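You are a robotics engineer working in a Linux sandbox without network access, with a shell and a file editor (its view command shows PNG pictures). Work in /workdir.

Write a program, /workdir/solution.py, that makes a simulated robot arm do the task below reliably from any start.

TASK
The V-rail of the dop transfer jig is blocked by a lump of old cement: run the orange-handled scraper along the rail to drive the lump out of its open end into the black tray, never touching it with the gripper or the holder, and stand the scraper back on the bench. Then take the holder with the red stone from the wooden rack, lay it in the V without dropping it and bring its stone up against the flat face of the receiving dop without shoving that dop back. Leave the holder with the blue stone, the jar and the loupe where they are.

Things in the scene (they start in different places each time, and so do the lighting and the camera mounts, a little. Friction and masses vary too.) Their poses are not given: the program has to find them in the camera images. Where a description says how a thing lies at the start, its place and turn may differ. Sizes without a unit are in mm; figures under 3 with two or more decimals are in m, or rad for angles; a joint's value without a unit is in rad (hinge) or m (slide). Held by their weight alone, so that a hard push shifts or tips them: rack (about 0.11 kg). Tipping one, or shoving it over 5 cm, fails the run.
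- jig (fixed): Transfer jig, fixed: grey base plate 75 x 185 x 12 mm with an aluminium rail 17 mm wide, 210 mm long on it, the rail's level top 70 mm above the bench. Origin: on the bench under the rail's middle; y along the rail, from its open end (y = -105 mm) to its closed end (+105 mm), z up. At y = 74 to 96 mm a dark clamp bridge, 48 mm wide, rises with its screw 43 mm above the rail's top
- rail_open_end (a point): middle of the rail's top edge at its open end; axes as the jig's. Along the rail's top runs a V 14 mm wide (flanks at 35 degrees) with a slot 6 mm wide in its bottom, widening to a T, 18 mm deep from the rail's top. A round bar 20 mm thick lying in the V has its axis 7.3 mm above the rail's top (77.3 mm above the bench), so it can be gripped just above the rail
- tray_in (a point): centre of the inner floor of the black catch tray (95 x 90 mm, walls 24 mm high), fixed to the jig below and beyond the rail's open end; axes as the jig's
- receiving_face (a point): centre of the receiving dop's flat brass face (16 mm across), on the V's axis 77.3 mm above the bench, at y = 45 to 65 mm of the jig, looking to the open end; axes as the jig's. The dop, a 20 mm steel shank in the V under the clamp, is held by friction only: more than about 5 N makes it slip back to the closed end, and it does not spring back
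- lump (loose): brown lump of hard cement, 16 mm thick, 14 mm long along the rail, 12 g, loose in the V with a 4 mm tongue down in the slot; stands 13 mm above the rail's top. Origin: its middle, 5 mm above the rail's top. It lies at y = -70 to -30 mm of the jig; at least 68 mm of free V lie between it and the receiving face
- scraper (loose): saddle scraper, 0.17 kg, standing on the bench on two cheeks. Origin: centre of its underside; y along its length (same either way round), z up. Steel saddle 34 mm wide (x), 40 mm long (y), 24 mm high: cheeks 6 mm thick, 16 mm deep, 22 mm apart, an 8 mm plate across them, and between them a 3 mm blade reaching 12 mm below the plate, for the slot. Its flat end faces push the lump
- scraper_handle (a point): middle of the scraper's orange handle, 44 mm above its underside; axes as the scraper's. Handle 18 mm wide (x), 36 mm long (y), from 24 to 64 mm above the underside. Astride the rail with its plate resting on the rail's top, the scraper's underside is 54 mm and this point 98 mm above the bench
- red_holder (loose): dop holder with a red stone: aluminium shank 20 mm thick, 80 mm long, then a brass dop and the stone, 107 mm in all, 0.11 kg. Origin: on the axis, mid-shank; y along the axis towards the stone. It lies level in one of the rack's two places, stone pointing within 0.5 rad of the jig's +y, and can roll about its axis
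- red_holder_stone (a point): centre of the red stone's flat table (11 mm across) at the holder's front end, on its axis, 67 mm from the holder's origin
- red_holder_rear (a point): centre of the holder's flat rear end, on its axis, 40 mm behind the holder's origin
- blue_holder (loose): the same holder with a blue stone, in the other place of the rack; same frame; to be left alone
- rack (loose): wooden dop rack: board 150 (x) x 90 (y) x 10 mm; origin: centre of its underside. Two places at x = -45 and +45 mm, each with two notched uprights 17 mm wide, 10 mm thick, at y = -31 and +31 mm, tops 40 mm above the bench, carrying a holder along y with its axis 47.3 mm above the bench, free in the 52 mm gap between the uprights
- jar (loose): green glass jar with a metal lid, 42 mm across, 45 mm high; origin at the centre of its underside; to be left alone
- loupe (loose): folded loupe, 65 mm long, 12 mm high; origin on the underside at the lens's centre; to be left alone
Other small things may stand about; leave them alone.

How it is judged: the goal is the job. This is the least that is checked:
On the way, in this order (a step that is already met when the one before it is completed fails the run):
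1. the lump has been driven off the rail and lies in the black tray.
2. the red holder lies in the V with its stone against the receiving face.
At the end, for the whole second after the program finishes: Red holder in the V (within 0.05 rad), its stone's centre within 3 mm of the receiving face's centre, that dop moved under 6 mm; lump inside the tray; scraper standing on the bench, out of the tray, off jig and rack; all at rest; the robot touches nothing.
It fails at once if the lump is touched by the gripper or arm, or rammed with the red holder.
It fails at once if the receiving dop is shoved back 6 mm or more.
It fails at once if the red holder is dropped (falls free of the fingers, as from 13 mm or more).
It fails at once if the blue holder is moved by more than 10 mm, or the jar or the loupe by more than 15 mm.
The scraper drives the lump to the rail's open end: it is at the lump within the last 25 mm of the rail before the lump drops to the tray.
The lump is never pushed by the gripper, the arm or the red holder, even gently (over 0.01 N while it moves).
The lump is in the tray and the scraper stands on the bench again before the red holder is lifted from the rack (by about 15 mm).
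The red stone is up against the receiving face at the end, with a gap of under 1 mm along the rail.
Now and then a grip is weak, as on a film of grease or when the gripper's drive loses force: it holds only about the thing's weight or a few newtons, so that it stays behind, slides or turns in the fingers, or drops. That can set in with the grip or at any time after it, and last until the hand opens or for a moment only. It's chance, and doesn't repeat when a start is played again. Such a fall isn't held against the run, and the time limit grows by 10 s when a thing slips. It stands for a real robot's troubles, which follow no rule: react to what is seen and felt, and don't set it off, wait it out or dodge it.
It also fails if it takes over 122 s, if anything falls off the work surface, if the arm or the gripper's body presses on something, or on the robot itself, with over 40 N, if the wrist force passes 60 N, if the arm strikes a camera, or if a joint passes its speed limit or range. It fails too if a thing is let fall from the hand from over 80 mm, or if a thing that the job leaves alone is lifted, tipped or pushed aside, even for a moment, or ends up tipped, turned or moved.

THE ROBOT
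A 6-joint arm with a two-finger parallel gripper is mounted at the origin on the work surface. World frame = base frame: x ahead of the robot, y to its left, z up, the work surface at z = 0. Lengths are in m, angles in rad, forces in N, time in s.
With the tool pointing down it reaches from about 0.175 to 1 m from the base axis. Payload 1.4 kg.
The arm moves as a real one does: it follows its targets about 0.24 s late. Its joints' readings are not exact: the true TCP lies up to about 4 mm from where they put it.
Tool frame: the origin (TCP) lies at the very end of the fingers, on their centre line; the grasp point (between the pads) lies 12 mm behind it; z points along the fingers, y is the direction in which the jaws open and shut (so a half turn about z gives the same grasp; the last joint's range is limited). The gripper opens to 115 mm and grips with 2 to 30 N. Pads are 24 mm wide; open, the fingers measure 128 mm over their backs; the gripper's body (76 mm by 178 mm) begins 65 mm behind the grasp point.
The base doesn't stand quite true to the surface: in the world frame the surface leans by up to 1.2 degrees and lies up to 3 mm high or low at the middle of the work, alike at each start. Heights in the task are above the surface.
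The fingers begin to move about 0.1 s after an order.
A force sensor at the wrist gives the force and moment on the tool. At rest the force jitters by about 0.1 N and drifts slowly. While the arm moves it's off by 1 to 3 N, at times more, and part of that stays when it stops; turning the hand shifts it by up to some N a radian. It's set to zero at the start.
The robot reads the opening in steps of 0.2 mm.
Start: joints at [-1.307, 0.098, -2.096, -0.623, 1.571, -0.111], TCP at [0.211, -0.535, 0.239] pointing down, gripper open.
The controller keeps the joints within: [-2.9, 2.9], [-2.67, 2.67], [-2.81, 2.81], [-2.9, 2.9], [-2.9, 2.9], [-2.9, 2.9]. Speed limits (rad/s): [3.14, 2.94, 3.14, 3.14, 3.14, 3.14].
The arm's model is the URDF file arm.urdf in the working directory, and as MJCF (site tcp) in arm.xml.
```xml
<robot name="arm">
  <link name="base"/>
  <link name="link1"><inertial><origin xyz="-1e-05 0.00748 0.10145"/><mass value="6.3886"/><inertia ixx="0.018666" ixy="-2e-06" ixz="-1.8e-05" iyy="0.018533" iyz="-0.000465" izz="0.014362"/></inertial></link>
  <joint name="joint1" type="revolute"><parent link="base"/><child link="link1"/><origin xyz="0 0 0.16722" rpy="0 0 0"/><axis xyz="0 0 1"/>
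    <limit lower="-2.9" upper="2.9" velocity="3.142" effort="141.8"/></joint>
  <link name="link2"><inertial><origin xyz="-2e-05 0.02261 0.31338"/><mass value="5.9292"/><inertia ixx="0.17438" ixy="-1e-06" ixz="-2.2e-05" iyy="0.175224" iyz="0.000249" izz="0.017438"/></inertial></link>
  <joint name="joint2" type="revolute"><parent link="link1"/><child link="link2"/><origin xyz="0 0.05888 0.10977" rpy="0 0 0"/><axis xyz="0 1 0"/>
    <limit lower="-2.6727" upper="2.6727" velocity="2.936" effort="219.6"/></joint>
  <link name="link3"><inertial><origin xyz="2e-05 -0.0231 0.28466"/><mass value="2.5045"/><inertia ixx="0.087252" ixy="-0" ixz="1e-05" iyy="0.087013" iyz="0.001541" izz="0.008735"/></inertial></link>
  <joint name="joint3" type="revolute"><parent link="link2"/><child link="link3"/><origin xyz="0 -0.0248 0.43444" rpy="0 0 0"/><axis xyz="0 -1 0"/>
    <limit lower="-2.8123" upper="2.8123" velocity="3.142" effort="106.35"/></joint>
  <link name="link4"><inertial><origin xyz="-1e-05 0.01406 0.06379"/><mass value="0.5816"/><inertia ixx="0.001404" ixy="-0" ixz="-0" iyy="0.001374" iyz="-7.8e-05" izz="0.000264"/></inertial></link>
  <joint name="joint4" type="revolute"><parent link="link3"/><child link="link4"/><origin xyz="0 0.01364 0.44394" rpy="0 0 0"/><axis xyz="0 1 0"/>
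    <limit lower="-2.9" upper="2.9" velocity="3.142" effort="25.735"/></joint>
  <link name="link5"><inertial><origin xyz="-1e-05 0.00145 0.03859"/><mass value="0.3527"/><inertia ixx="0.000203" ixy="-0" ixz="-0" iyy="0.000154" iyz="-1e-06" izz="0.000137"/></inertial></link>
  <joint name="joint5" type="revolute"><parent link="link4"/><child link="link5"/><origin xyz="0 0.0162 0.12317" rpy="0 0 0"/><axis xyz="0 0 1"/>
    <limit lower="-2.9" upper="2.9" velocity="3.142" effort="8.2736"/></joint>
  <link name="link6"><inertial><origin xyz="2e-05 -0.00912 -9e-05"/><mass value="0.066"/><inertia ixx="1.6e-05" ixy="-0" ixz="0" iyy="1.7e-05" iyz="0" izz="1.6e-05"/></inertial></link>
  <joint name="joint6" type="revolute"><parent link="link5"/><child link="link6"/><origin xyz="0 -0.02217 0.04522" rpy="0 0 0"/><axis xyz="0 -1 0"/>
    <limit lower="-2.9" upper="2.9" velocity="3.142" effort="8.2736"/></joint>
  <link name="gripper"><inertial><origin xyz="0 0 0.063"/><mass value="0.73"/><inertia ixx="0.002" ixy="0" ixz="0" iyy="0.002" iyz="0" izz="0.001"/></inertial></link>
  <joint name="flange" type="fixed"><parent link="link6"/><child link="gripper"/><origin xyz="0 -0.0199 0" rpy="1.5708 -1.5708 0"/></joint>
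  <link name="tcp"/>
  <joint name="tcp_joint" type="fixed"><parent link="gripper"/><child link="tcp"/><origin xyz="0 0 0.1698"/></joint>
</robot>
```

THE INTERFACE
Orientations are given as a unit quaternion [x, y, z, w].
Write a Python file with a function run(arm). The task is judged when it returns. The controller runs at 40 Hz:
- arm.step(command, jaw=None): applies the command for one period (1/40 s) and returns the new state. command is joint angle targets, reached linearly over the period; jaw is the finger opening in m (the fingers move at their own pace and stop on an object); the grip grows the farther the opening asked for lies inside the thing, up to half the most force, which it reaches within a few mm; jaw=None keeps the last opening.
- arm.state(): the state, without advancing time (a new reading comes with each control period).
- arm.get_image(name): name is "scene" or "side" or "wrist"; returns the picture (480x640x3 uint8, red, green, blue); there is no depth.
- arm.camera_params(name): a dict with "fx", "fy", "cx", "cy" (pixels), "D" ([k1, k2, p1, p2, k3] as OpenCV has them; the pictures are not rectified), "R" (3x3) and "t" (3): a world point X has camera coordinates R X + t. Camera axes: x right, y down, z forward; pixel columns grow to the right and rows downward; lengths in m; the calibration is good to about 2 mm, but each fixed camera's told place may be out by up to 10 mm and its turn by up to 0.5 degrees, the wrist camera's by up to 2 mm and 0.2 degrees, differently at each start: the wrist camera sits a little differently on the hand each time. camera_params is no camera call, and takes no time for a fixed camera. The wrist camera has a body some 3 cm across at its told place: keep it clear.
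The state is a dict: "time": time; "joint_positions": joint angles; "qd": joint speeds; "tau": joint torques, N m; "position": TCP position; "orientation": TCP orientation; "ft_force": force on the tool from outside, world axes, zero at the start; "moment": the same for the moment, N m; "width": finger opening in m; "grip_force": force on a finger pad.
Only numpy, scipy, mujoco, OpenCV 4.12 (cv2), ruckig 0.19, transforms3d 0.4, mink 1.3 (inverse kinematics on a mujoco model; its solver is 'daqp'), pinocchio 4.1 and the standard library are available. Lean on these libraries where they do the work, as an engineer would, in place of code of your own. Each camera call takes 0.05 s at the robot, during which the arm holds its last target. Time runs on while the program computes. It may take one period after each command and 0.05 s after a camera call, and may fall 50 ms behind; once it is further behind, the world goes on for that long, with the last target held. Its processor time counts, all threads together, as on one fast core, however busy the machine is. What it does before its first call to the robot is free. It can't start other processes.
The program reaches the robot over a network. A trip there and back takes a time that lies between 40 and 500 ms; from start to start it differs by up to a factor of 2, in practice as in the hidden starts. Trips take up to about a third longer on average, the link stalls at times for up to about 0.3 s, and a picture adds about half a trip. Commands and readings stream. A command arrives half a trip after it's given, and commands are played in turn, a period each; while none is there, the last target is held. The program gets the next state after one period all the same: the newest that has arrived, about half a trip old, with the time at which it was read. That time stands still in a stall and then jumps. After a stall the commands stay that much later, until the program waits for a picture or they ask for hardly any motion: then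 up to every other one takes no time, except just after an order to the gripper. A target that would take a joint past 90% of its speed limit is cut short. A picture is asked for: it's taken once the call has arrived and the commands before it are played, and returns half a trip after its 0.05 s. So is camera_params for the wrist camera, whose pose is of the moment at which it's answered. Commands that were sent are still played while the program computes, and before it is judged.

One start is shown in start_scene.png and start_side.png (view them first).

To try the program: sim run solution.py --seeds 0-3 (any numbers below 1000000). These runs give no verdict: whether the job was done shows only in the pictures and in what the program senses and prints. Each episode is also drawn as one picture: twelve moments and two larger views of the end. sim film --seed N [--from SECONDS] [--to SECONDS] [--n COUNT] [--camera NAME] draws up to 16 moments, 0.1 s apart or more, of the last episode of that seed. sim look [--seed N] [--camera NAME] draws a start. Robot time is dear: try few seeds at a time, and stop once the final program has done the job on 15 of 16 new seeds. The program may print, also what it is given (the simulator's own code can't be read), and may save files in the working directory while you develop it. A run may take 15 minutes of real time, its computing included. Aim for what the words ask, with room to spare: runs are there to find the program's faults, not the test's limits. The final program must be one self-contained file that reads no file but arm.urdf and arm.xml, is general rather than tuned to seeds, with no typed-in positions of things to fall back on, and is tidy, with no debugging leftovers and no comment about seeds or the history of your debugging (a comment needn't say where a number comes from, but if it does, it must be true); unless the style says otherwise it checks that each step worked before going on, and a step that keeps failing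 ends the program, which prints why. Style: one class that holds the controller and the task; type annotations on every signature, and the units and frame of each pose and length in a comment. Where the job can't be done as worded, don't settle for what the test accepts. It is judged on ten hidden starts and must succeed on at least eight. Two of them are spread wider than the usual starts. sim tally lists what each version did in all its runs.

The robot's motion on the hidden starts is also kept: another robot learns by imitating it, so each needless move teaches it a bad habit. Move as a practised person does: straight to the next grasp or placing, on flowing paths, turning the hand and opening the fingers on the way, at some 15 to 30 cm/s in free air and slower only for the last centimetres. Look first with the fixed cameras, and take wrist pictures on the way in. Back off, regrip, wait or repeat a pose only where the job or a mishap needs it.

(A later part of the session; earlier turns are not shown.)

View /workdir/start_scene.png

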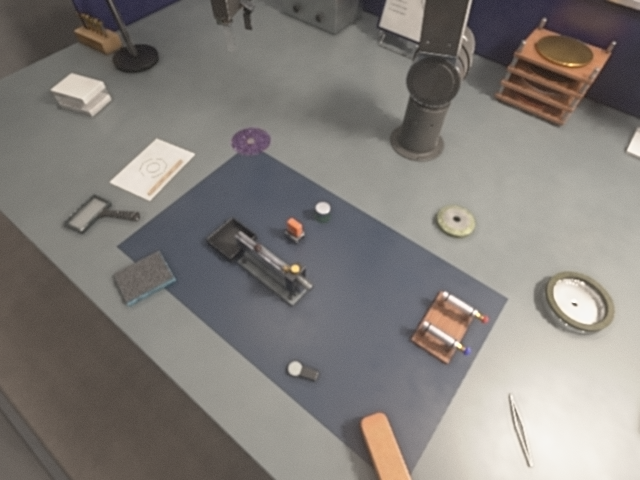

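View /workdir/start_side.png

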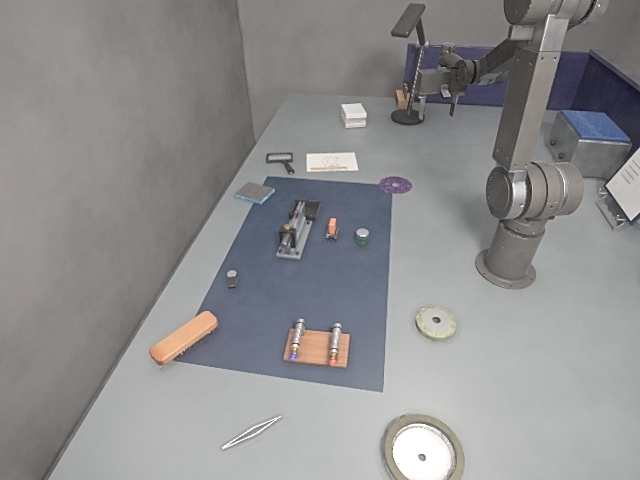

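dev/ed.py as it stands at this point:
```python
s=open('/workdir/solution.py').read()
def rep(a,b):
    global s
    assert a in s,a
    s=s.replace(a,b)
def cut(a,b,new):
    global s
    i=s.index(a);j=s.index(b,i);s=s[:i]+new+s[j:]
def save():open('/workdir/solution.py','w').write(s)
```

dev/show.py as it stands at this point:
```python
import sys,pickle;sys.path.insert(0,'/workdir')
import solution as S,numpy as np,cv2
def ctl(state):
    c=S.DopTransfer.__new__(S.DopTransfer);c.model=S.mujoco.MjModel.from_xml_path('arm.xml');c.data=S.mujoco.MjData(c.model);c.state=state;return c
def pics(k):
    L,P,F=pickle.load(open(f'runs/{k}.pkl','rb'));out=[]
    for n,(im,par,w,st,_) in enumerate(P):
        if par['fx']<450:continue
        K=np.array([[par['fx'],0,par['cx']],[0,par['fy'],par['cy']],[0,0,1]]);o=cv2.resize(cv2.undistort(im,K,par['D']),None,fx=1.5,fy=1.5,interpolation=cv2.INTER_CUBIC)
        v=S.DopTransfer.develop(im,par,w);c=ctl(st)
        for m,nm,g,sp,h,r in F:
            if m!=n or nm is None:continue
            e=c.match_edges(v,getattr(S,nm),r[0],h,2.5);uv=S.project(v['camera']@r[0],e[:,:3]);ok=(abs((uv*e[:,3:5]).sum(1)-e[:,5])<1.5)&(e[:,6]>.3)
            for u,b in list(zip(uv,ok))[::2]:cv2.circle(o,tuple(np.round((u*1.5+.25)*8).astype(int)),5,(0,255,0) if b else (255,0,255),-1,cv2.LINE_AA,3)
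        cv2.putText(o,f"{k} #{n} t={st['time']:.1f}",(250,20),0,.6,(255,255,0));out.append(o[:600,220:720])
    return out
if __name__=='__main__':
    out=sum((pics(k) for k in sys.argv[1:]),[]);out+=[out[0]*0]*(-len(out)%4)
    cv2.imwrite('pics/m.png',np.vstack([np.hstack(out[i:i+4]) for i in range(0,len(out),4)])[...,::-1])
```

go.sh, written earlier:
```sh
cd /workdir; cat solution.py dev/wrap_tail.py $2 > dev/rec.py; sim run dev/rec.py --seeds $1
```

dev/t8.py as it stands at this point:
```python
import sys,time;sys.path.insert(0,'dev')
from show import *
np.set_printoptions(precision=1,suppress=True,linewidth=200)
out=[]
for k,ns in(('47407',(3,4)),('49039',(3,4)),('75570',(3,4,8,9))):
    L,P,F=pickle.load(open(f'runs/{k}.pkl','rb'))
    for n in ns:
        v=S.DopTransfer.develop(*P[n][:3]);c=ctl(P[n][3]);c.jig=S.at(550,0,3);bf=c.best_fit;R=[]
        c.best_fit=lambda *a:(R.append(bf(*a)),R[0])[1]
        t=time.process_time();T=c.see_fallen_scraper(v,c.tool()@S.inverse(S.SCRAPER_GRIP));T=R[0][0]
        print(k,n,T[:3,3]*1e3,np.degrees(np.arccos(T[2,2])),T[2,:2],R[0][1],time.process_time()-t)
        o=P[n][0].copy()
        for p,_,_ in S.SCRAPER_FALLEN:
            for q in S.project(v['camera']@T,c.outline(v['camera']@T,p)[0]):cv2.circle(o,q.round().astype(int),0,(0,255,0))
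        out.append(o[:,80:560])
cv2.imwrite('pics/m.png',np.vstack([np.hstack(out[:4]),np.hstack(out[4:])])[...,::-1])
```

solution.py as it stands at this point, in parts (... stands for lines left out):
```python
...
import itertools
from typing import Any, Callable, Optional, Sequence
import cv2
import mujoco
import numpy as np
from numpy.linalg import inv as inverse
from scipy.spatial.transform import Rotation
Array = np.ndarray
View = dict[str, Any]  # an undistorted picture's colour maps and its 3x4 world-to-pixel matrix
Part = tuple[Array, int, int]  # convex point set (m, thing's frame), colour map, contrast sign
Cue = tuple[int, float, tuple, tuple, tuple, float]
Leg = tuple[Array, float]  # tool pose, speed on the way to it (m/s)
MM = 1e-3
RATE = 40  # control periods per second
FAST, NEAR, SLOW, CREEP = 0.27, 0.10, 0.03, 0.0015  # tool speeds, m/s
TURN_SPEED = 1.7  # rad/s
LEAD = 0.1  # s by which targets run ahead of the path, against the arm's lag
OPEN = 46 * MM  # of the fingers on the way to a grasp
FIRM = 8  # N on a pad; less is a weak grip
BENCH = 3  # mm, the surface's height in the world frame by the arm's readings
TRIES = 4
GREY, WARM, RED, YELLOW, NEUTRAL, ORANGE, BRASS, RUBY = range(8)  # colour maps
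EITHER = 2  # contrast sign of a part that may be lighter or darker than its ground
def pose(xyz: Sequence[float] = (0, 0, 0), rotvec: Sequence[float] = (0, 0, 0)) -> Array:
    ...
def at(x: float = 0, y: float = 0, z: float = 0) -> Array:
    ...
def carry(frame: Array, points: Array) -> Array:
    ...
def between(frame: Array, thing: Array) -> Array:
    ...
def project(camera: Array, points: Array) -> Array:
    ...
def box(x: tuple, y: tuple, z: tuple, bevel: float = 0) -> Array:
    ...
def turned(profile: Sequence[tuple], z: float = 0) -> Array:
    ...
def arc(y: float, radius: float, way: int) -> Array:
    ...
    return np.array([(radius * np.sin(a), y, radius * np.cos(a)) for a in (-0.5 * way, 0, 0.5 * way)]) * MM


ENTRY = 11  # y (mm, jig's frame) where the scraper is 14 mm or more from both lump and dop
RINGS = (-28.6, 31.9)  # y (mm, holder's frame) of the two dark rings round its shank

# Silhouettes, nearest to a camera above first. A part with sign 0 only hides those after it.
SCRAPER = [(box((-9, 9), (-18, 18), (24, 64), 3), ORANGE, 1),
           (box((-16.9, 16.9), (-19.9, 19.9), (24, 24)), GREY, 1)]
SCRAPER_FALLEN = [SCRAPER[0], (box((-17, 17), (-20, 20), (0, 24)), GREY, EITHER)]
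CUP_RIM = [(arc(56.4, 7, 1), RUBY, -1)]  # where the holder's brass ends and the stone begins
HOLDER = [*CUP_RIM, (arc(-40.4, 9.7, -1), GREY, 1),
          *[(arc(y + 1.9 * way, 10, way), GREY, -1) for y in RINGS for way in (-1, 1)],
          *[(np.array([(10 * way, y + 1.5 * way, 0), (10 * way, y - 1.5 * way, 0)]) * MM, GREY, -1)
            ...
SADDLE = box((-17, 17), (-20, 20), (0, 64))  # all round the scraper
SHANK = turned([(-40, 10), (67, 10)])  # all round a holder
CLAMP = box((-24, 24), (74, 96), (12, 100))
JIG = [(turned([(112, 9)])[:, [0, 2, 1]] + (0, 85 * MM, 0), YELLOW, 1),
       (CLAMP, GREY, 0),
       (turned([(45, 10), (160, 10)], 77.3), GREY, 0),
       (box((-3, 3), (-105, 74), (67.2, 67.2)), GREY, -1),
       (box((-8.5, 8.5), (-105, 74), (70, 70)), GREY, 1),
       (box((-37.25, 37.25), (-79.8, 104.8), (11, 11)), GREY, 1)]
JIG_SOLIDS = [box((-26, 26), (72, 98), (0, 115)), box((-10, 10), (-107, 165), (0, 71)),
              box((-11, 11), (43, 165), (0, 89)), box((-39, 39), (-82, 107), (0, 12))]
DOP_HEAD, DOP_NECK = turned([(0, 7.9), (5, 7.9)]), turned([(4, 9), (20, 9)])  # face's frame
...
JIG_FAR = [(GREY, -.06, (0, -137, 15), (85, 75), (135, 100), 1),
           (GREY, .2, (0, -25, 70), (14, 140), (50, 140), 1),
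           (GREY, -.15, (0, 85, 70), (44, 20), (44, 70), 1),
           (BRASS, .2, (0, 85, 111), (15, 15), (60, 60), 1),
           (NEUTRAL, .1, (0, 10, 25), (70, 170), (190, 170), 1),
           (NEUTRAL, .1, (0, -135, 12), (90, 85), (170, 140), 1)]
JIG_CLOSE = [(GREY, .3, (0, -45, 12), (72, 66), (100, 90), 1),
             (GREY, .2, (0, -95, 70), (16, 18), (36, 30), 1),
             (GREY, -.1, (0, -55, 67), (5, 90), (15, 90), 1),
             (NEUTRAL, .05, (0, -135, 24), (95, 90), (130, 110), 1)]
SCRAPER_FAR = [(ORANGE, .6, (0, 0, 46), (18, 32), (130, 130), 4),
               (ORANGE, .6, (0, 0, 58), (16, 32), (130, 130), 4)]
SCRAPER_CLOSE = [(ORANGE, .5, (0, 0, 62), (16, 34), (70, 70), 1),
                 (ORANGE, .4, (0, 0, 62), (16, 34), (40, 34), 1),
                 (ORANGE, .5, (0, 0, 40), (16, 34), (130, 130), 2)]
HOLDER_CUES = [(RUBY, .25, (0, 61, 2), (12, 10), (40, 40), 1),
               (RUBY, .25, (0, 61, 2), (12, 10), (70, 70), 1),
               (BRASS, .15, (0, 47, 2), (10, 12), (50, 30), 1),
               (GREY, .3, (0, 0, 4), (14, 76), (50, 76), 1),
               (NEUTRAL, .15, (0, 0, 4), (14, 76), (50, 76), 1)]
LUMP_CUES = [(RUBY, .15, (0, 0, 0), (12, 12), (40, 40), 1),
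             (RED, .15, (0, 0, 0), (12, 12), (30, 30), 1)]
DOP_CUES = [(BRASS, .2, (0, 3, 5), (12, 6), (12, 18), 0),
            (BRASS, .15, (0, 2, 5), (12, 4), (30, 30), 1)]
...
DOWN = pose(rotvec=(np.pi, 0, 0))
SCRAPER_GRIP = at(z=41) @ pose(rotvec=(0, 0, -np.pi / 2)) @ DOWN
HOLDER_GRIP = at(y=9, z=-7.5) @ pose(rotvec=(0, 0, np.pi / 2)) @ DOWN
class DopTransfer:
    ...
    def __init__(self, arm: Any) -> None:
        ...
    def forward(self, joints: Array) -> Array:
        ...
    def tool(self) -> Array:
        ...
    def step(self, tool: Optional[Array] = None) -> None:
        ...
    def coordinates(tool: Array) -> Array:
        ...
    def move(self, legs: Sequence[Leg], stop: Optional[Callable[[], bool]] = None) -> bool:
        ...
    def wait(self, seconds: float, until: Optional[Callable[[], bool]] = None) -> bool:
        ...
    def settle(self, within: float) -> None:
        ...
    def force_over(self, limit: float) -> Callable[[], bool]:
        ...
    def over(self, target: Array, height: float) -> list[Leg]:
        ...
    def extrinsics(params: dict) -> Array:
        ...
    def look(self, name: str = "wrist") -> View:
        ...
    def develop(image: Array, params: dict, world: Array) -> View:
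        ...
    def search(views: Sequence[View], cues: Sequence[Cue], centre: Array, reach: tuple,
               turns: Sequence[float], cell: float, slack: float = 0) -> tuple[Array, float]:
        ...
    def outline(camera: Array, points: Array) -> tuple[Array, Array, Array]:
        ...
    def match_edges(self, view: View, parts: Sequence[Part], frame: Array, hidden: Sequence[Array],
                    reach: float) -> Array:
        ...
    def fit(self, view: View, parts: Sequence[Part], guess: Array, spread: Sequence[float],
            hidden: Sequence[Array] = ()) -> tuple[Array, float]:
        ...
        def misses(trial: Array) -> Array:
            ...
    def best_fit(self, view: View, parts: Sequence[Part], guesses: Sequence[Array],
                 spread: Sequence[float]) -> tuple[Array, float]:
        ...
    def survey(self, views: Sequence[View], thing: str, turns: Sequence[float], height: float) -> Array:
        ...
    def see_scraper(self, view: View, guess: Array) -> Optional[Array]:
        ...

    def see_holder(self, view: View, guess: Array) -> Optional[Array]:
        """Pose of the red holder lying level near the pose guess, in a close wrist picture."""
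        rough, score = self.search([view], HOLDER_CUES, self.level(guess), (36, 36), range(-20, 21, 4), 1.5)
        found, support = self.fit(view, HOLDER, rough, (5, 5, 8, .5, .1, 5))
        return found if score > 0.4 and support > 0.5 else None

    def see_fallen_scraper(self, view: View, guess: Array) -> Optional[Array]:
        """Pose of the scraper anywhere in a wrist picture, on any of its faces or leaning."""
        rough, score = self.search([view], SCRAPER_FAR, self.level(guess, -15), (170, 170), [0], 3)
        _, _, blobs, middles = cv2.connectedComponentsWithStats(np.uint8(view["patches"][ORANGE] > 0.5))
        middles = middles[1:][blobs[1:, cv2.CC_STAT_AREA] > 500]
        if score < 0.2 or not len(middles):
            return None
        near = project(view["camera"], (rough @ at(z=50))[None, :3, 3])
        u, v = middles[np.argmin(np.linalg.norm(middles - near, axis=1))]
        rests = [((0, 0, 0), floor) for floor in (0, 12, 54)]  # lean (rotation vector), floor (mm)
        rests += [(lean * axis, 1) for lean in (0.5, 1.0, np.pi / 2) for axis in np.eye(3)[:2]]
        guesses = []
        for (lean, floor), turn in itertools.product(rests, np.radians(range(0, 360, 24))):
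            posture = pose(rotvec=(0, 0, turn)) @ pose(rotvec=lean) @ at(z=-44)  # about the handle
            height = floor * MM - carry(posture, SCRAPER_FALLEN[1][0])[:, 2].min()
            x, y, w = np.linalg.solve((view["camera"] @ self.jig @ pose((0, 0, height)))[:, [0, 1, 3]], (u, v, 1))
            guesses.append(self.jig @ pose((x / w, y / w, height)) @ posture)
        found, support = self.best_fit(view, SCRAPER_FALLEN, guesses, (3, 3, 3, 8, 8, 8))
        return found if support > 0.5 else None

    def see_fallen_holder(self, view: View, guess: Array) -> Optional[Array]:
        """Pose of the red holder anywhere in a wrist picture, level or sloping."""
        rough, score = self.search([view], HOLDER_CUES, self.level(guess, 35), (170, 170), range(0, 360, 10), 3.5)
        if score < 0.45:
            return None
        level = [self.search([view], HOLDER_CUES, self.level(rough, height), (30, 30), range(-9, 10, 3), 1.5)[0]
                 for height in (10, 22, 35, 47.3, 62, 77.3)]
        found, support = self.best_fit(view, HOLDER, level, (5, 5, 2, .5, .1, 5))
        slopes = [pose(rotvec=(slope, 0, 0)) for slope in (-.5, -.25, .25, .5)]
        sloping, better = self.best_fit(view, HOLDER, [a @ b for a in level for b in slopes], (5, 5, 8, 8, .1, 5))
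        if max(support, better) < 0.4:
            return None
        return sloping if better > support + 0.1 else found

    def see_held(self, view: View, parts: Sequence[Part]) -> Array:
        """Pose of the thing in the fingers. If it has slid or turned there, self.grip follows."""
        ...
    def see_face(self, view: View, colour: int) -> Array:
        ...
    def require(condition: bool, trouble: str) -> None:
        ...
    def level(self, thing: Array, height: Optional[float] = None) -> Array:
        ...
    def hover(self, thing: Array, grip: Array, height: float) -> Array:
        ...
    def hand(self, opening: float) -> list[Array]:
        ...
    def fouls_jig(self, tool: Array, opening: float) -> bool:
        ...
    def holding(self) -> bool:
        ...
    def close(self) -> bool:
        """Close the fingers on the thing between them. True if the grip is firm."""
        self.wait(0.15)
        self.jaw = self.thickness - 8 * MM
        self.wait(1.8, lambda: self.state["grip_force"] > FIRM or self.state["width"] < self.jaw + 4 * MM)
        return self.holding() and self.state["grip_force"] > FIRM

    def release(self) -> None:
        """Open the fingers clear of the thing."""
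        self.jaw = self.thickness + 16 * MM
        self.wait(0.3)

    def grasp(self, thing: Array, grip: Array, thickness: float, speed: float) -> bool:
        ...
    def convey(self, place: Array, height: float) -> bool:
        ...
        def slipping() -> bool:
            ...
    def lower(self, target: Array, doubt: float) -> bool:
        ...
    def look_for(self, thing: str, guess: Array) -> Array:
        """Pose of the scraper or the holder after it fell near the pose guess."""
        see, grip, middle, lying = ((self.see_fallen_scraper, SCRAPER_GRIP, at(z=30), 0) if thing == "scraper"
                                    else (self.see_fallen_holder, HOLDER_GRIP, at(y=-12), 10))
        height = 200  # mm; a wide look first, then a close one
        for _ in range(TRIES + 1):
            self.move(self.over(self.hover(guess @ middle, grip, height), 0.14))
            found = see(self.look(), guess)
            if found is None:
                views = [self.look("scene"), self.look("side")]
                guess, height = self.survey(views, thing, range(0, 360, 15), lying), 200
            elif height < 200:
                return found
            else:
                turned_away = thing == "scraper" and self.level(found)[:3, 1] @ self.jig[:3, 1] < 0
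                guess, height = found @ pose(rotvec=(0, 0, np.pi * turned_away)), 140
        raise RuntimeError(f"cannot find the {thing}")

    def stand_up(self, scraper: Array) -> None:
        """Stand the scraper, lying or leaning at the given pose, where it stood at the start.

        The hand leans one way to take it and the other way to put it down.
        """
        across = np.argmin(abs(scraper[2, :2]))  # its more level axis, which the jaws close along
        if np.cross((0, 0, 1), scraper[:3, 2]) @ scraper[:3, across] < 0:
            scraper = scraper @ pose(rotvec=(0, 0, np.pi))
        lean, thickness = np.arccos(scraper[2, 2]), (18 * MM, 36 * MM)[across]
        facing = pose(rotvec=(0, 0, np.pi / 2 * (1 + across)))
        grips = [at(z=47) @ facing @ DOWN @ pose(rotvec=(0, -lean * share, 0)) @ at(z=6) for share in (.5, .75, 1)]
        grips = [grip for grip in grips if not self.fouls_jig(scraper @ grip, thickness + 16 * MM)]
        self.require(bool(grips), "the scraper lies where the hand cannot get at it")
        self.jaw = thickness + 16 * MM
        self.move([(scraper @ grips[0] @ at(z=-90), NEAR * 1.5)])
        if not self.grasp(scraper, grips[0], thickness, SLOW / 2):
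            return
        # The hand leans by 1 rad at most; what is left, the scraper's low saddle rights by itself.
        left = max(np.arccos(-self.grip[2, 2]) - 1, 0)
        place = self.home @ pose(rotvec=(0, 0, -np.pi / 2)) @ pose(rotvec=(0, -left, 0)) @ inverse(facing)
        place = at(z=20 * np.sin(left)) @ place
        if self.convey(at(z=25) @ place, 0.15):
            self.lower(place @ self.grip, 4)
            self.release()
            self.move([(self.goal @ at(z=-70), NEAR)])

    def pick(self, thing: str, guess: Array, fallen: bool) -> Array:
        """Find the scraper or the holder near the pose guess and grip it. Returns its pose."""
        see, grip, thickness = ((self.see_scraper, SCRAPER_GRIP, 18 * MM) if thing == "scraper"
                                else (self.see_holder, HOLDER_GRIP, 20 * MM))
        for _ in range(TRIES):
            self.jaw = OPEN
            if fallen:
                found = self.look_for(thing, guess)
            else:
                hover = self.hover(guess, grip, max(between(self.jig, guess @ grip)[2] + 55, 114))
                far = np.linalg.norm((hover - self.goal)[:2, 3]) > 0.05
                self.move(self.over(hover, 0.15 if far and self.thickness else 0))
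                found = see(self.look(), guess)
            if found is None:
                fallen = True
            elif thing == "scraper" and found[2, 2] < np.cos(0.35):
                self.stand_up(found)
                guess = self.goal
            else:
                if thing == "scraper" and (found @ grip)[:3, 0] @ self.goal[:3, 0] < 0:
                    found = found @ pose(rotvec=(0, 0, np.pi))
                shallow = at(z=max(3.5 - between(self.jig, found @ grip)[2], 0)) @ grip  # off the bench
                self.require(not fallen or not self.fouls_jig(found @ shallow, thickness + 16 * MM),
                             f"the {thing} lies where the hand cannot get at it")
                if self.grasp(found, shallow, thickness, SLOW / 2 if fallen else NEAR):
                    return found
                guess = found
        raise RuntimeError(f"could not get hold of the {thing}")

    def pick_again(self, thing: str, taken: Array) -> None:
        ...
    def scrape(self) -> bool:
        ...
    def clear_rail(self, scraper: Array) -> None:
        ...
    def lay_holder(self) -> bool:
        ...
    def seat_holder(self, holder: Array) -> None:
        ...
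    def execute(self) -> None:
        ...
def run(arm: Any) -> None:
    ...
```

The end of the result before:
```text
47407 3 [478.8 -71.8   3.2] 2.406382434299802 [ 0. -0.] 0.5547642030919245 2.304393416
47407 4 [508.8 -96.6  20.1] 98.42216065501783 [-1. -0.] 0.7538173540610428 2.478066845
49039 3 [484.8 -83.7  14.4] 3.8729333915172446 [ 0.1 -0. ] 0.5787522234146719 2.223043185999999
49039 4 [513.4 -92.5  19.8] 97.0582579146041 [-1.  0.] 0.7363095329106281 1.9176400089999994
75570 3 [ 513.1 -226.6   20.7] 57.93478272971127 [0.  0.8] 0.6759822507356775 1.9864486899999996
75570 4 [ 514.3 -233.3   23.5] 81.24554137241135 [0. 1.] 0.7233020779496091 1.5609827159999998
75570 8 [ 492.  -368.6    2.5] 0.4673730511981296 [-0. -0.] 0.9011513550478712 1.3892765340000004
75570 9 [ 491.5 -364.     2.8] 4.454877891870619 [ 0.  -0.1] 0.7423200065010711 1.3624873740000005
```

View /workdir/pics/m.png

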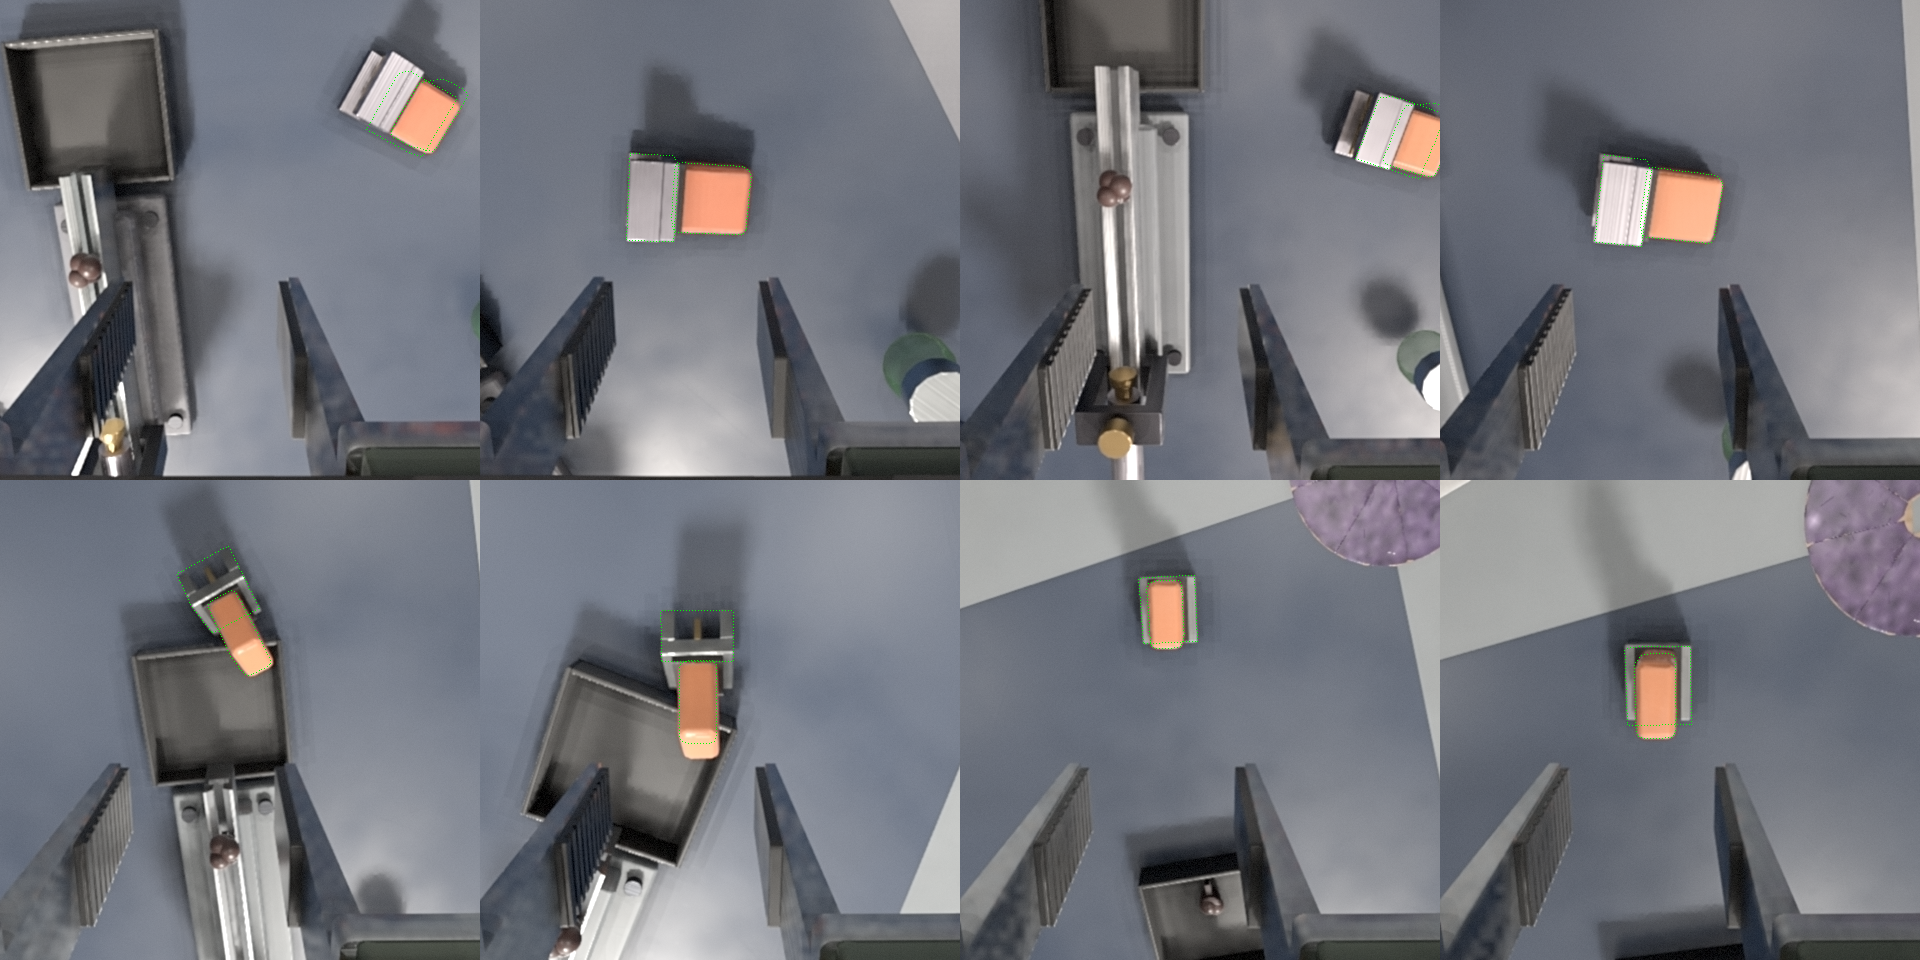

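```bash
cd /workdir; python - <<'E'
import sys;sys.path.insert(0,'dev')
from ed import *
cut("    def see_fallen_scraper","        level = [self.search",'''    def see_fallen_scraper(self, view: View, guess: Array) -> Optional[Array]:
        """Pose of the scraper near the pose guess, on any of its faces or leaning."""
        _, labels, blobs, middles = cv2.connectedComponentsWithStats(np.uint8(view["patches"][ORANGE] > 0.5))
        large = 1 + np.flatnonzero(blobs[1:, cv2.CC_STAT_AREA] > 800)
        if not len(large):
            return None
        near = project(view["camera"], (guess @ at(z=44))[None, :3, 3])
        blob = large[np.argmin(np.linalg.norm(middles[large] - near, axis=1))]
        handle = np.float32(cv2.convexHull(cv2.findNonZero(np.uint8(labels == blob))))

        def overlap(scraper: Array) -> float:
            hull = cv2.convexHull(np.float32(project(view["camera"] @ scraper, SCRAPER[0][0])))
            shared = cv2.intersectConvexConvex(hull, handle)[0]
            return shared / (cv2.contourArea(hull) + cv2.contourArea(handle) - shared)

        rests = [((0, 0, 0), floor) for floor in (0, 12, 54)]  # lean (rotation vector), floor (mm)
        rests += [(lean * axis, 1) for lean in np.radians((18, 36, 54, 72, 90)) for axis in np.eye(3)[:2]]
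        guesses = []
        for (lean, floor), turn in itertools.product(rests, np.radians(range(0, 360, 12))):
            posture = pose(rotvec=(0, 0, turn)) @ pose(rotvec=lean) @ at(z=-44)  # about the handle
            height = floor * MM - carry(posture, SCRAPER_FALLEN[1][0])[:, 2].min()
            plane = (view["camera"] @ self.jig @ pose((0, 0, height)))[:, [0, 1, 3]]
            x, y, scale = np.linalg.solve(plane, (*middles[blob], 1))
            guesses.append(self.jig @ pose((x / scale, y / scale, height)) @ posture)
        fits = [self.fit(view, SCRAPER_FALLEN, start, (3, 3, 3, 3, 3, 6)) for start in sorted(guesses, key=overlap)[-40:]]
        found, support = max(fits, key=lambda fit: fit[1] + 2 * overlap(fit[0]))
        return found if support > 0.5 else None

    def see_fallen_holder(self, view: View, guess: Array) -> Optional[Array]:
        """Pose of the red holder near the pose guess, at any height, level or sloping."""
''')
rep("self.level(rough, height), (30, 30), range(-9, 10, 3), 1.5)","self.level(guess, height), (36, 36), range(-15, 16, 5), 2)")
cut("        see, grip, middle, lying","    def stand_up",'''        see, cues, grip, turns, lying = (
            (self.see_fallen_scraper, SCRAPER_FAR, SCRAPER_GRIP, [0], -15) if thing == "scraper"
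            else (self.see_fallen_holder, HOLDER_CUES, HOLDER_GRIP, range(0, 360, 10), 25))
        guess = self.level(guess, lying)
        for _ in range(TRIES):
            self.move(self.over(self.hover(guess, grip, 200), 0.14))
            rough, score = self.search([self.look()], cues, guess, (200, 200), turns, 3.5)
            if score > 0.45:
                self.move([(self.hover(rough @ at(y=15 if thing == "scraper" else -12), grip, 140), FAST)])
                found = see(self.look(), rough)
                if found is not None:
                    return found
            guess = self.survey([self.look("scene"), self.look("side")], thing, turns, lying)
        raise RuntimeError(f"cannot find the {thing}")

''')
rep("                guess = self.goal\n","                guess = self.home\n")
save()
E
sed -i "s/        c.best_fit=lambda.*//; s/;T=R\[0\]\[0\]//; s/R\[0\]\[1\],//; s/        print(k,n,T/        if T is None:T=np.eye(4)\n&/" dev/t8.py; python dev/t8.py
```

View /workdir/pics/m.png

```text
47407 3 [478.7 -72.6   3. ] 1.8475968226895696 [-0.  0.] 0.6191680879999999
47407 4 [0. 0. 0.] 0.0 [0. 0.] 0.6611210220000001
49039 3 [0. 0. 0.] 0.0 [0. 0.] 0.4338821359999998
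49039 4 [513.5 -90.3  19.8] 90.02071335702344 [-1.  -0.1] 0.4570579979999998
75570 3 [ 512.6 -225.    20.1] 54.38770440165462 [0.  0.8] 0.4841987149999998
75570 4 [ 511.9 -225.2   19.9] 55.45000443643815 [0.  0.8] 0.7737998699999995
75570 8 [ 492.  -368.6    2.5] 0.4391856477646748 [-0. -0.] 0.6939508879999998
75570 9 [ 491.1 -365.6    2.3] 2.6351274141029535 [-0.  0.] 0.7495596720000002
```

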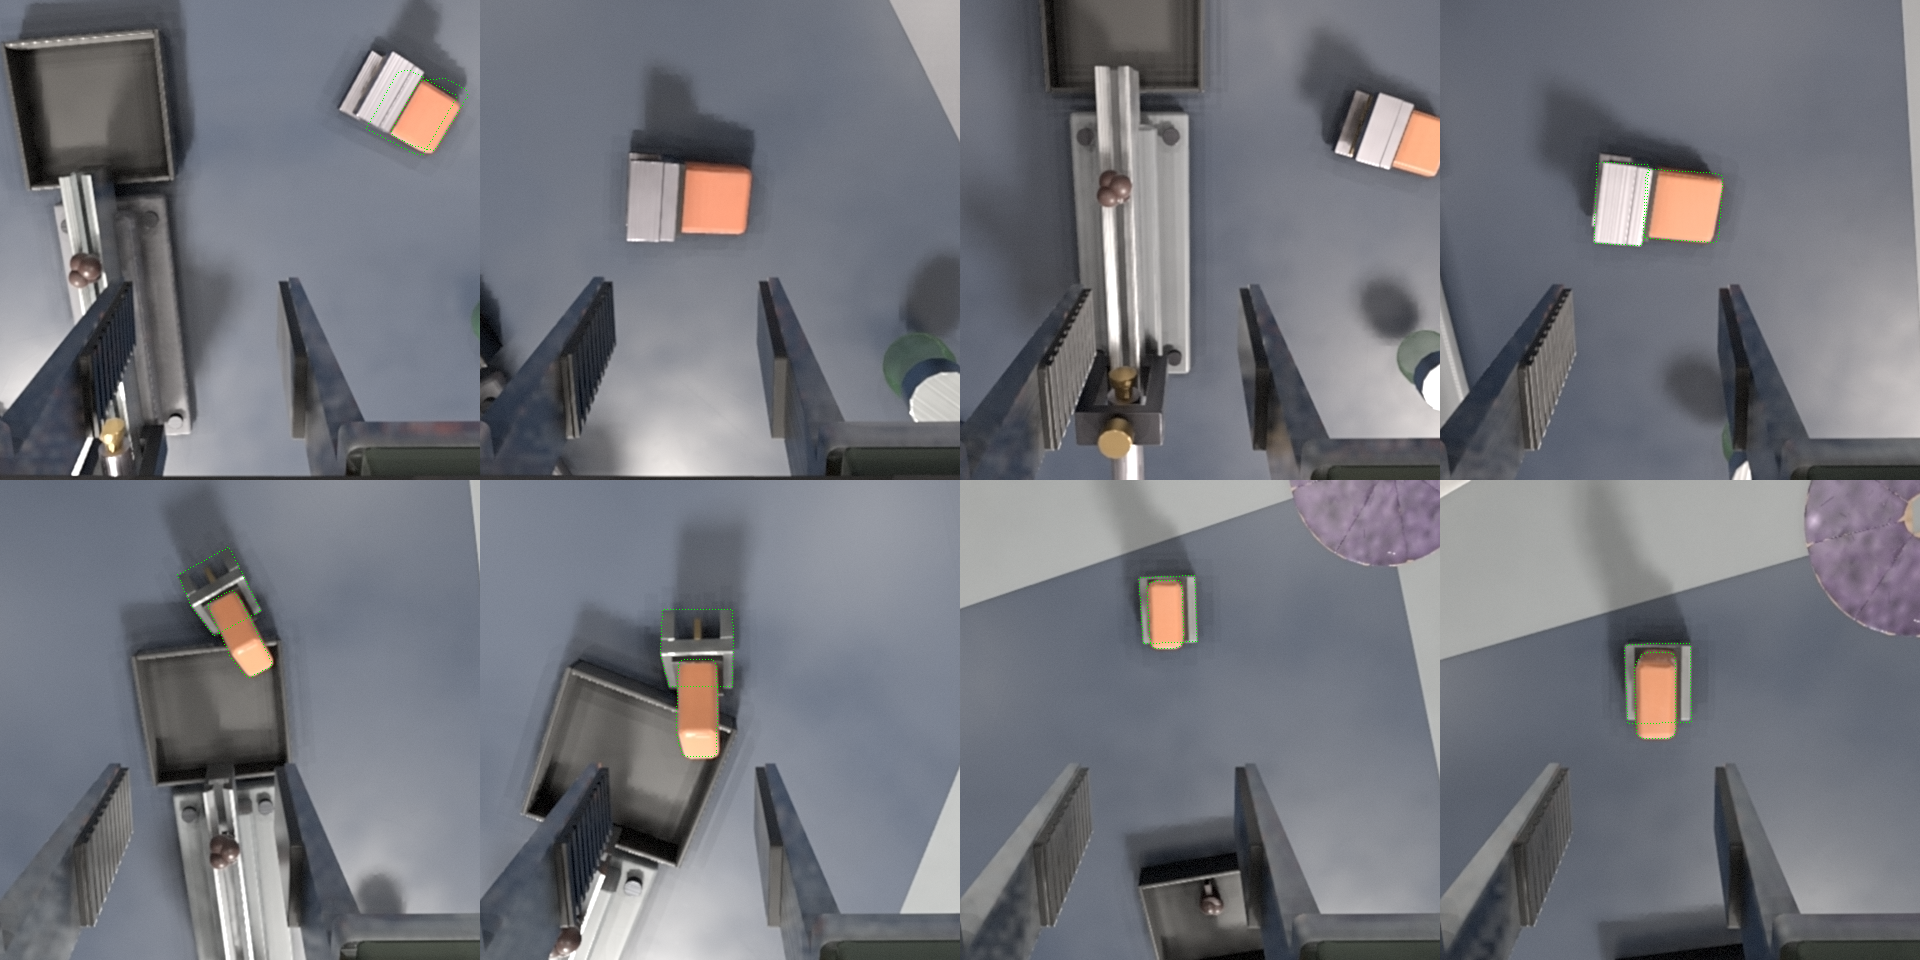

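```bash
cd /workdir; sed -i 's/(24, 64), 3), ORANGE/(26, 64), 3), ORANGE/' solution.py; python dev/t8.py; python - <<'E'
import sys;sys.path.insert(0,'dev')
from show import *
L,P,F=pickle.load(open('runs/47407.pkl','rb'));v=S.DopTransfer.develop(*P[4][:3]);c=ctl(P[4][3]);c.jig=S.at(550,0,3)
f=c.fit;R=[];c.fit=lambda *a:(R.append(f(*a)),R[-1])[1]
c.see_fallen_scraper(v,c.tool()@S.inverse(S.SCRAPER_GRIP))
print([(round(np.degrees(np.arccos(T[2,2]))),round(s,2)) for T,s in R]);print(v['patches'][S.ORANGE][200,275:360].round(1))
E
```

```text
47407 3 [479.5 -72.2   2.9] 1.4621075376670623 [-0.  0.] 0.435147269
47407 4 [506.3 -95.3  21.1] 90.79132710802027 [-1. -0.] 0.505566462
49039 3 [0. 0. 0.] 0.0 [0. 0.] 0.5726908159999997
49039 4 [511.5 -90.8  20.2] 89.49474968497087 [-1.  -0.1] 0.8059188540000002
75570 3 [ 508.3 -205.2   10.4] 18.320117376895492 [-0.   0.3] 0.4845594540000002
75570 4 [ 512.1 -225.9   20.1] 54.86136972325458 [0.  0.8] 0.4905526789999999
75570 8 [ 492.  -368.3    2.8] 0.3128154485285142 [0. 0.] 0.4810728220000007
75570 9 [ 491.1 -365.6    2.3] 2.6478722239864134 [ 0. -0.] 0.47887261800000047
[(90, 0.11), (19, 0.25), (18, 0.2), (90, 0.11), (90, 0.1), (18, 0.34), (53, 0.27), (72, 0.17), (17, 0.17), (54, 0.26), (72, 0.28), (72, 0.19), (18, 0.19), (36, 0.25), (72, 0.14), (90, 0.18), (36, 0.15), (72, 0.21), (72, 0.17), (90, 0.16), (90, 0.12), (90, 0.19), (17, 0.45), (18, 0.43), (90, 0.2), (90, 0.17), (36, 0.45), (90, 0.19), (36, 0.28), (90, 0.12), (90, 0.18), (90, 0.27), (90, 0.23), (90, 0.19), (90, 0.3), (91, 0.59), (90, 0.28), (90, 0.23), (90, 0.36), (90, 0.27)]
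[0.  0.  0.  0.  0.  0.  0.2 0.4 0.5 0.6 0.6 0.7 0.8 0.8 0.8 0.8 0.8 0.8
 0.8 0.8 0.8 0.8 0.8 0.8 0.8 0.8 0.8 0.8 0.8 0.8 0.8 0.8 0.8 0.8 0.8 0.8
 0.8 0.8 0.8 0.8 0.8 0.8 0.8 0.8 0.8 0.8 0.8 0.8 0.8 0.8 0.8 0.8 0.8 0.8
 0.8 0.8 0.8 0.8 0.8 0.8 0.8 0.8 0.8 0.8 0.8 0.8 0.9 0.9 0.8 0.9 0.8 0.7
 0.6 0.4 0.1 0.  0.  0.  0.  0.  0.  0.  0.  0.  0. ]
```

```bash
cd /workdir; sed -i 's/6 \* yellow/8 * yellow/' solution.py; python - <<'E'
import sys;sys.path.insert(0,'dev')
from ed import *
rep("""overlap(fit[0]))
        return found if support > 0.5""","""overlap(fit[0]))
        return found if support > 0.4""");save()
s=open('dev/wrap_tail.py').read()
s=s.replace("    def release(","""    def see_fallen_scraper(self,*a):
        n=len(self.FITS);self.Q=True;r=super().see_fallen_scraper(*a);self.Q=False;self.FITS[n:]=[f for f in self.FITS[n:] if f[5][0] is r]
        print('  fallen scraper',None if r is None else (_sh(r),self.FITS[-1][5][1]));return r
    def release(""")
open('dev/wrap_tail.py','w').write(s)
E
bash dev/go.sh 5-7 dev/drop.py
```

```text
seed 5: ran (74.61 s, 1.92 s of it while the program computed)
  peaks (forces smoothed over 0.04 s; joint_speed as a share of its limit): {'wrist_N': 36.4, 'joint_speed': 0.76}
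  printed:
      t=5.0 fit ['SCRAPER'] [464.4, -187.9, 3.1, -12.2, 0.2, -0.0] d [-0.4, 0.2, 0.1, -4.2, 0.2, -0.0] 0.92
    INJECT 120 8.2583
      t=8.9 SLIP in convey 0.020679 0.0
      t=8.9 release F [ 0.5 -0.1 -0. ]
      fallen scraper ([505.4, -99.8, 20.5, 7.5, 89.4, -151.4], 0.6691007566295956)
      t=23.3 lower True above predicted 4.71
      t=23.3 release F [-0.9 -0.3  2.5]
      fallen scraper ([423.6, -174.3, 24.1, 76.8, -3.5, 90.8], 0.5153689177274438)
      t=33.7 release F [ 6.4 -2.9 34.2]
      t=33.9 BAD grasp 0.034038 2.81602363810066
      fallen scraper ([465.6, -188.3, 2.6, 74.1, -1.7, 0.2], 0.7189554281351043)
      t=47.3 fit ['SCRAPER'] [687.5, 36.1, 108.0, -8.0, 0.0, 0.0] d [-1.1, -0.4, 0.0, -0.0, -0.0, 0.0] 0.48
      held [-1.1, -0.4, 0.0, -0.0, -0.0, 0.0] [0.48, 0.46, 0.34, 0.34, 0.48, 0.3, 0.4, 0.4] 
      t=47.3 fit ['JIG'] [689.3, 30.5, 2.3, -5.3, 0.1, 0.0] d [-1.3, 2.2, -0.7, 0.7, 0.1, 0.0] 0.85
      t=51.5 fit ['SCRAPER'] [681.8, -57.0, 60.4, -5.3, 0.1, 0.0] d [0.6, -1.3, 0.1, 0.0, 0.0, 0.0] 0.68
      held [0.6, -1.3, 0.1, 0.0, 0.0, 0.0] [0.68, 0.71, 0.61, 0.65, 0.7, 0.35, 0.57, 0.36] 
      t=51.5 search ['LUMP_CUES'] [675.2, -136.9, 14.2, -5.3, 0.1, 0.0] 0.64
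      t=56.0 lower True above predicted -0.43
      t=56.0 release F [-0.7  0.1  2.6]
      t=57.1 fit ['SCRAPER'] [465.8, -189.6, 3.0, -12.2, 0.0, 0.0] d [0.2, 1.6, -0.1, 0.0, -0.0, -0.0] 0.64
      t=61.5 fit ['HOLDER'] [461.9, 270.9, 49.5, 3.7, 0.1, 0.1] d [-0.5, -0.7, -0.8, -1.3, 0.0, 0.0] 0.91
      t=67.5 fit ['HOLDER'] [686.2, 4.4, 99.6, -5.4, 0.1, 0.0] d [-0.8, -0.2, 0.7, -0.0, 0.0, 0.0] 0.78
      held [-0.8, -0.2, 0.7, -0.0, 0.0, 0.0] [0.78, 0.78, 0.77, 0.35, 0.27, 0.37, 0.04, 0.32] 
      t=67.5 fit ['JIG'] [687.8, 30.6, 1.8, -5.3, 0.0, 0.0] d [-1.6, -0.0, -0.0, 0.1, -0.0, -0.0] 0.97
      t=67.5 fit [] [692.9, 78.8, 79.1, -5.3, 0.0, 0.0] d [0.0, -0.0, -0.0, -0.0, -0.0, 0.0] 0.53
      t=69.3 lower True above predicted 1.54
      t=71.0 release F [-1.1 -5.2 -1.8]
      t=71.9 fit [] [692.3, 78.1, 79.1, -5.3, 0.0, 0.0] d [0.0, -1.8, 0.0, -0.0, -0.0, 0.0] 0.63
      t=71.9 fit ['HOLDER'] [685.8, 11.5, 79.7, -5.3, 0.0, 0.0] d [-0.3, 0.1, 0.6, 0.0, 0.0, 0.0] 0.61
      t=71.9 fit ['CUP_RIM'] [686.1, 11.4, 79.1, -5.3, 0.0, 0.0] d [-0.0, -0.1, 0.0, 0.0, 0.0, 0.0] 1.0
    gap -0.018973179569570675 [2.96052136e-02 4.77074961e+01 7.73001674e+01] [ -0.27826205 -66.87648536   0.5983294 ]
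    key 47407
seed 6: ran (60.45 s, 1.64 s of it while the program computed)
  peaks (forces smoothed over 0.04 s; joint_speed as a share of its limit): {'wrist_N': 11.9, 'joint_speed': 0.72}
  printed:
      t=0.9 search ['JIG_FAR'] [657.6, -37.6, 3.0, -4.0, 0.0, 0.0] 0.57
      t=0.9 search ['JIG_FAR'] [657.8, -34.6, 3.0, -4.0, 0.0, 0.0] 0.56
      t=4.2 fit ['SCRAPER'] [486.8, -192.9, 3.3, 1.2, 0.1, -0.0] d [0.5, 0.1, 0.3, 5.2, 0.1, -0.0] 0.77
    INJECT 108 7.2083
      t=7.7 SLIP in convey 0.020679 0.0
      t=7.7 release F [ 0.7 -0.  -0.1]
      fallen scraper ([520.9, -104.7, 20.8, 82.0, 86.0, -93.3], 0.5844155846170829)
      t=21.7 lower True above predicted 3.4
      t=21.7 release F [-0.9 -0.6  3.4]
      fallen scraper ([486.1, -189.8, 3.2, 91.7, -1.5, -0.1], 0.7647058823529411)
      t=34.3 fit ['SCRAPER'] [659.2, -23.1, 108.5, -4.0, 0.0, -0.0] d [0.7, 0.7, 0.5, -0.0, 0.0, -0.0] 0.57
      held [0.7, 0.7, 0.5, -0.0, 0.0, -0.0] [0.57, 0.58, 0.44, 0.36, 0.5, 0.32, 0.44, 0.46] 
      t=34.3 fit ['JIG'] [655.6, -27.9, 4.1, -2.8, 0.0, -0.1] d [-1.2, 0.6, 1.1, 1.2, 0.0, -0.1] 0.9
      t=38.2 fit ['SCRAPER'] [650.8, -114.9, 61.9, -2.8, 0.0, -0.1] d [-0.5, 0.2, 0.1, 0.0, -0.0, -0.0] 0.7
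      held [-0.5, 0.2, 0.1, 0.0, -0.0, -0.0] [0.7, 0.68, 0.61, 0.3, 0.72, 0.72, 0.7, 0.41] 
      t=38.2 search ['LUMP_CUES'] [647.8, -185.1, 16.5, -2.8, 0.0, -0.1] 0.68
      t=42.0 lower True above predicted -0.09
      t=42.0 release F [-0.9  0.4  1.7]
      t=42.8 fit ['SCRAPER'] [486.9, -192.9, 3.5, 1.7, 0.1, -0.1] d [0.1, 1.5, 0.2, 0.5, -0.0, -0.0] 0.65
      t=46.8 fit ['HOLDER'] [453.8, 311.5, 52.6, -7.2, 0.0, -0.1] d [1.8, -0.9, 2.3, 1.8, -0.0, 0.0] 0.94
      t=52.6 fit ['HOLDER'] [655.3, -54.1, 103.3, -2.8, 0.0, -0.1] d [0.9, -0.5, 0.3, -0.0, 0.0, 0.0] 0.71
      held [0.9, -0.5, 0.3, -0.0, 0.0, 0.0] [0.71, 0.73, 0.59, 0.34, 0.39, 0.38, 0.04, 0.33] 
      t=52.6 fit ['JIG'] [657.4, -27.9, 5.8, -2.9, 0.0, -0.1] d [1.8, -0.0, -0.0, -0.1, -0.0, -0.0] 0.98
      t=52.6 fit [] [661.2, 36.7, 83.0, -2.9, 0.0, -0.1] d [-0.1, -1.0, 0.0, 0.0, 0.0, -0.0] 0.53
      t=55.4 lower True above predicted -0.16
      t=57.1 release F [-0.8 -3.8 -1.7]
      t=57.9 fit [] [660.8, 36.3, 83.0, -2.9, 0.0, -0.1] d [0.0, -1.3, 0.0, 0.0, -0.0, 0.0] 0.6
      t=57.9 search ['HOLDER_CUES'] [657.4, -30.6, 83.1, -2.9, 0.0, -0.1] 0.6
      t=57.9 fit ['HOLDER'] [657.2, -30.3, 83.0, -2.9, 0.0, -0.1] d [-0.2, 0.3, -0.1, 0.0, 0.0, -0.0] 0.62
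      t=57.9 fit ['CUP_RIM'] [657.4, -30.3, 83.1, -2.9, 0.0, -0.1] d [0.0, -0.0, -0.0, -0.0, -0.0, -0.0] 1.0
    gap -0.253971062649029 [8.08718540e-04 6.41556561e+01 7.73001348e+01] [ -0.19533626 -66.7361593   -0.10691889]
    key 49039
seed 7: ran (31.14 s, 1.2 s of it while the program computed)
  peaks (forces smoothed over 0.04 s; joint_speed as a share of its limit): {'wrist_N': 29.57, 'joint_speed': 0.37}
  printed:
      t=1.5 search ['JIG_FAR'] [543.0, -8.7, 3.0, -12.0, 0.0, 0.0] 0.57
      t=1.5 search ['JIG_FAR'] [543.4, -5.8, 3.0, -8.0, 0.0, 0.0] 0.58
      t=4.9 fit ['SCRAPER'] [495.8, -335.3, 3.1, -17.1, 0.2, -0.0] d [0.3, 0.8, 0.1, 0.9, 0.2, -0.0] 0.81
    INJECT 90 8.1
      t=8.8 SLIP in convey 0.020679 0.0
      t=8.8 release F [-0.2 -1.1  0.3]
      fallen scraper ([515.6, -196.6, 15.0, 168.7, 1.4, -1.4], 0.6159438591171631)
      t=20.7 fit ['SCRAPER'] [545.2, 5.0, 107.9, -8.0, 0.0, -0.0] d [0.3, -0.1, -0.1, 0.0, -0.0, -0.0] 0.55
      held [0.3, -0.1, -0.1, 0.0, -0.0, -0.0] [0.55, 0.55, 0.56, 0.48, 0.55, 0.32, 0.65, 0.6] 
      t=20.7 fit ['JIG'] [548.0, -2.5, 3.3, -6.7, 0.3, -0.1] d [1.2, 0.7, 0.3, -0.7, 0.3, -0.1] 0.75
      t=25.0 fit ['SCRAPER'] [549.4, 4.8, 107.6, -6.7, 0.3, -0.1] d [0.1, -3.8, -0.5, -0.0, 0.0, 0.0] 0.44
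      held [0.5, -20.7, 5.1, -0.0, -0.0, -27.8] [0.44, 0.43, 0.46, 0.4, 0.52, 0.55, 0.56, 0.17] SLID
      t=25.0 fit ['JIG'] [547.3, -4.0, 3.4, -6.7, 0.3, -0.1] d [0.9, -0.1, 0.1, -0.0, 0.0, 0.0] 0.8
      t=29.6 fit ['SCRAPER'] [547.6, 7.3, 108.0, -6.7, 0.3, -0.1] d [-1.4, -0.0, 0.1, -0.0, -0.0, 0.0] 0.12
      held [-1.4, -0.0, 0.1, -0.0, -0.0, 0.0] [0.12, 0.13, 0.04, 0.02, 0.21, 0.12, 0.18, 0.13] 
      t=29.6 search ['JIG_CLOSE'] [540.5, 32.4, 3.4, -10.7, 0.3, -0.1] 0.52
      t=29.6 fit ['JIG'] [540.5, 32.4, 3.5, -11.5, 0.2, -0.1] d [0.0, 0.0, 0.0, -0.8, -0.0, -0.0] 0.13
    Stopped: the jig does not fit the wrist picture
    key 75570
seed 5 drawn, picture: /workdir/pics/film_42_5.png
seed 6 drawn, picture: /workdir/pics/film_42_6.png
seed 7 drawn, picture: /workdir/pics/film_42_7.png
3 run
```

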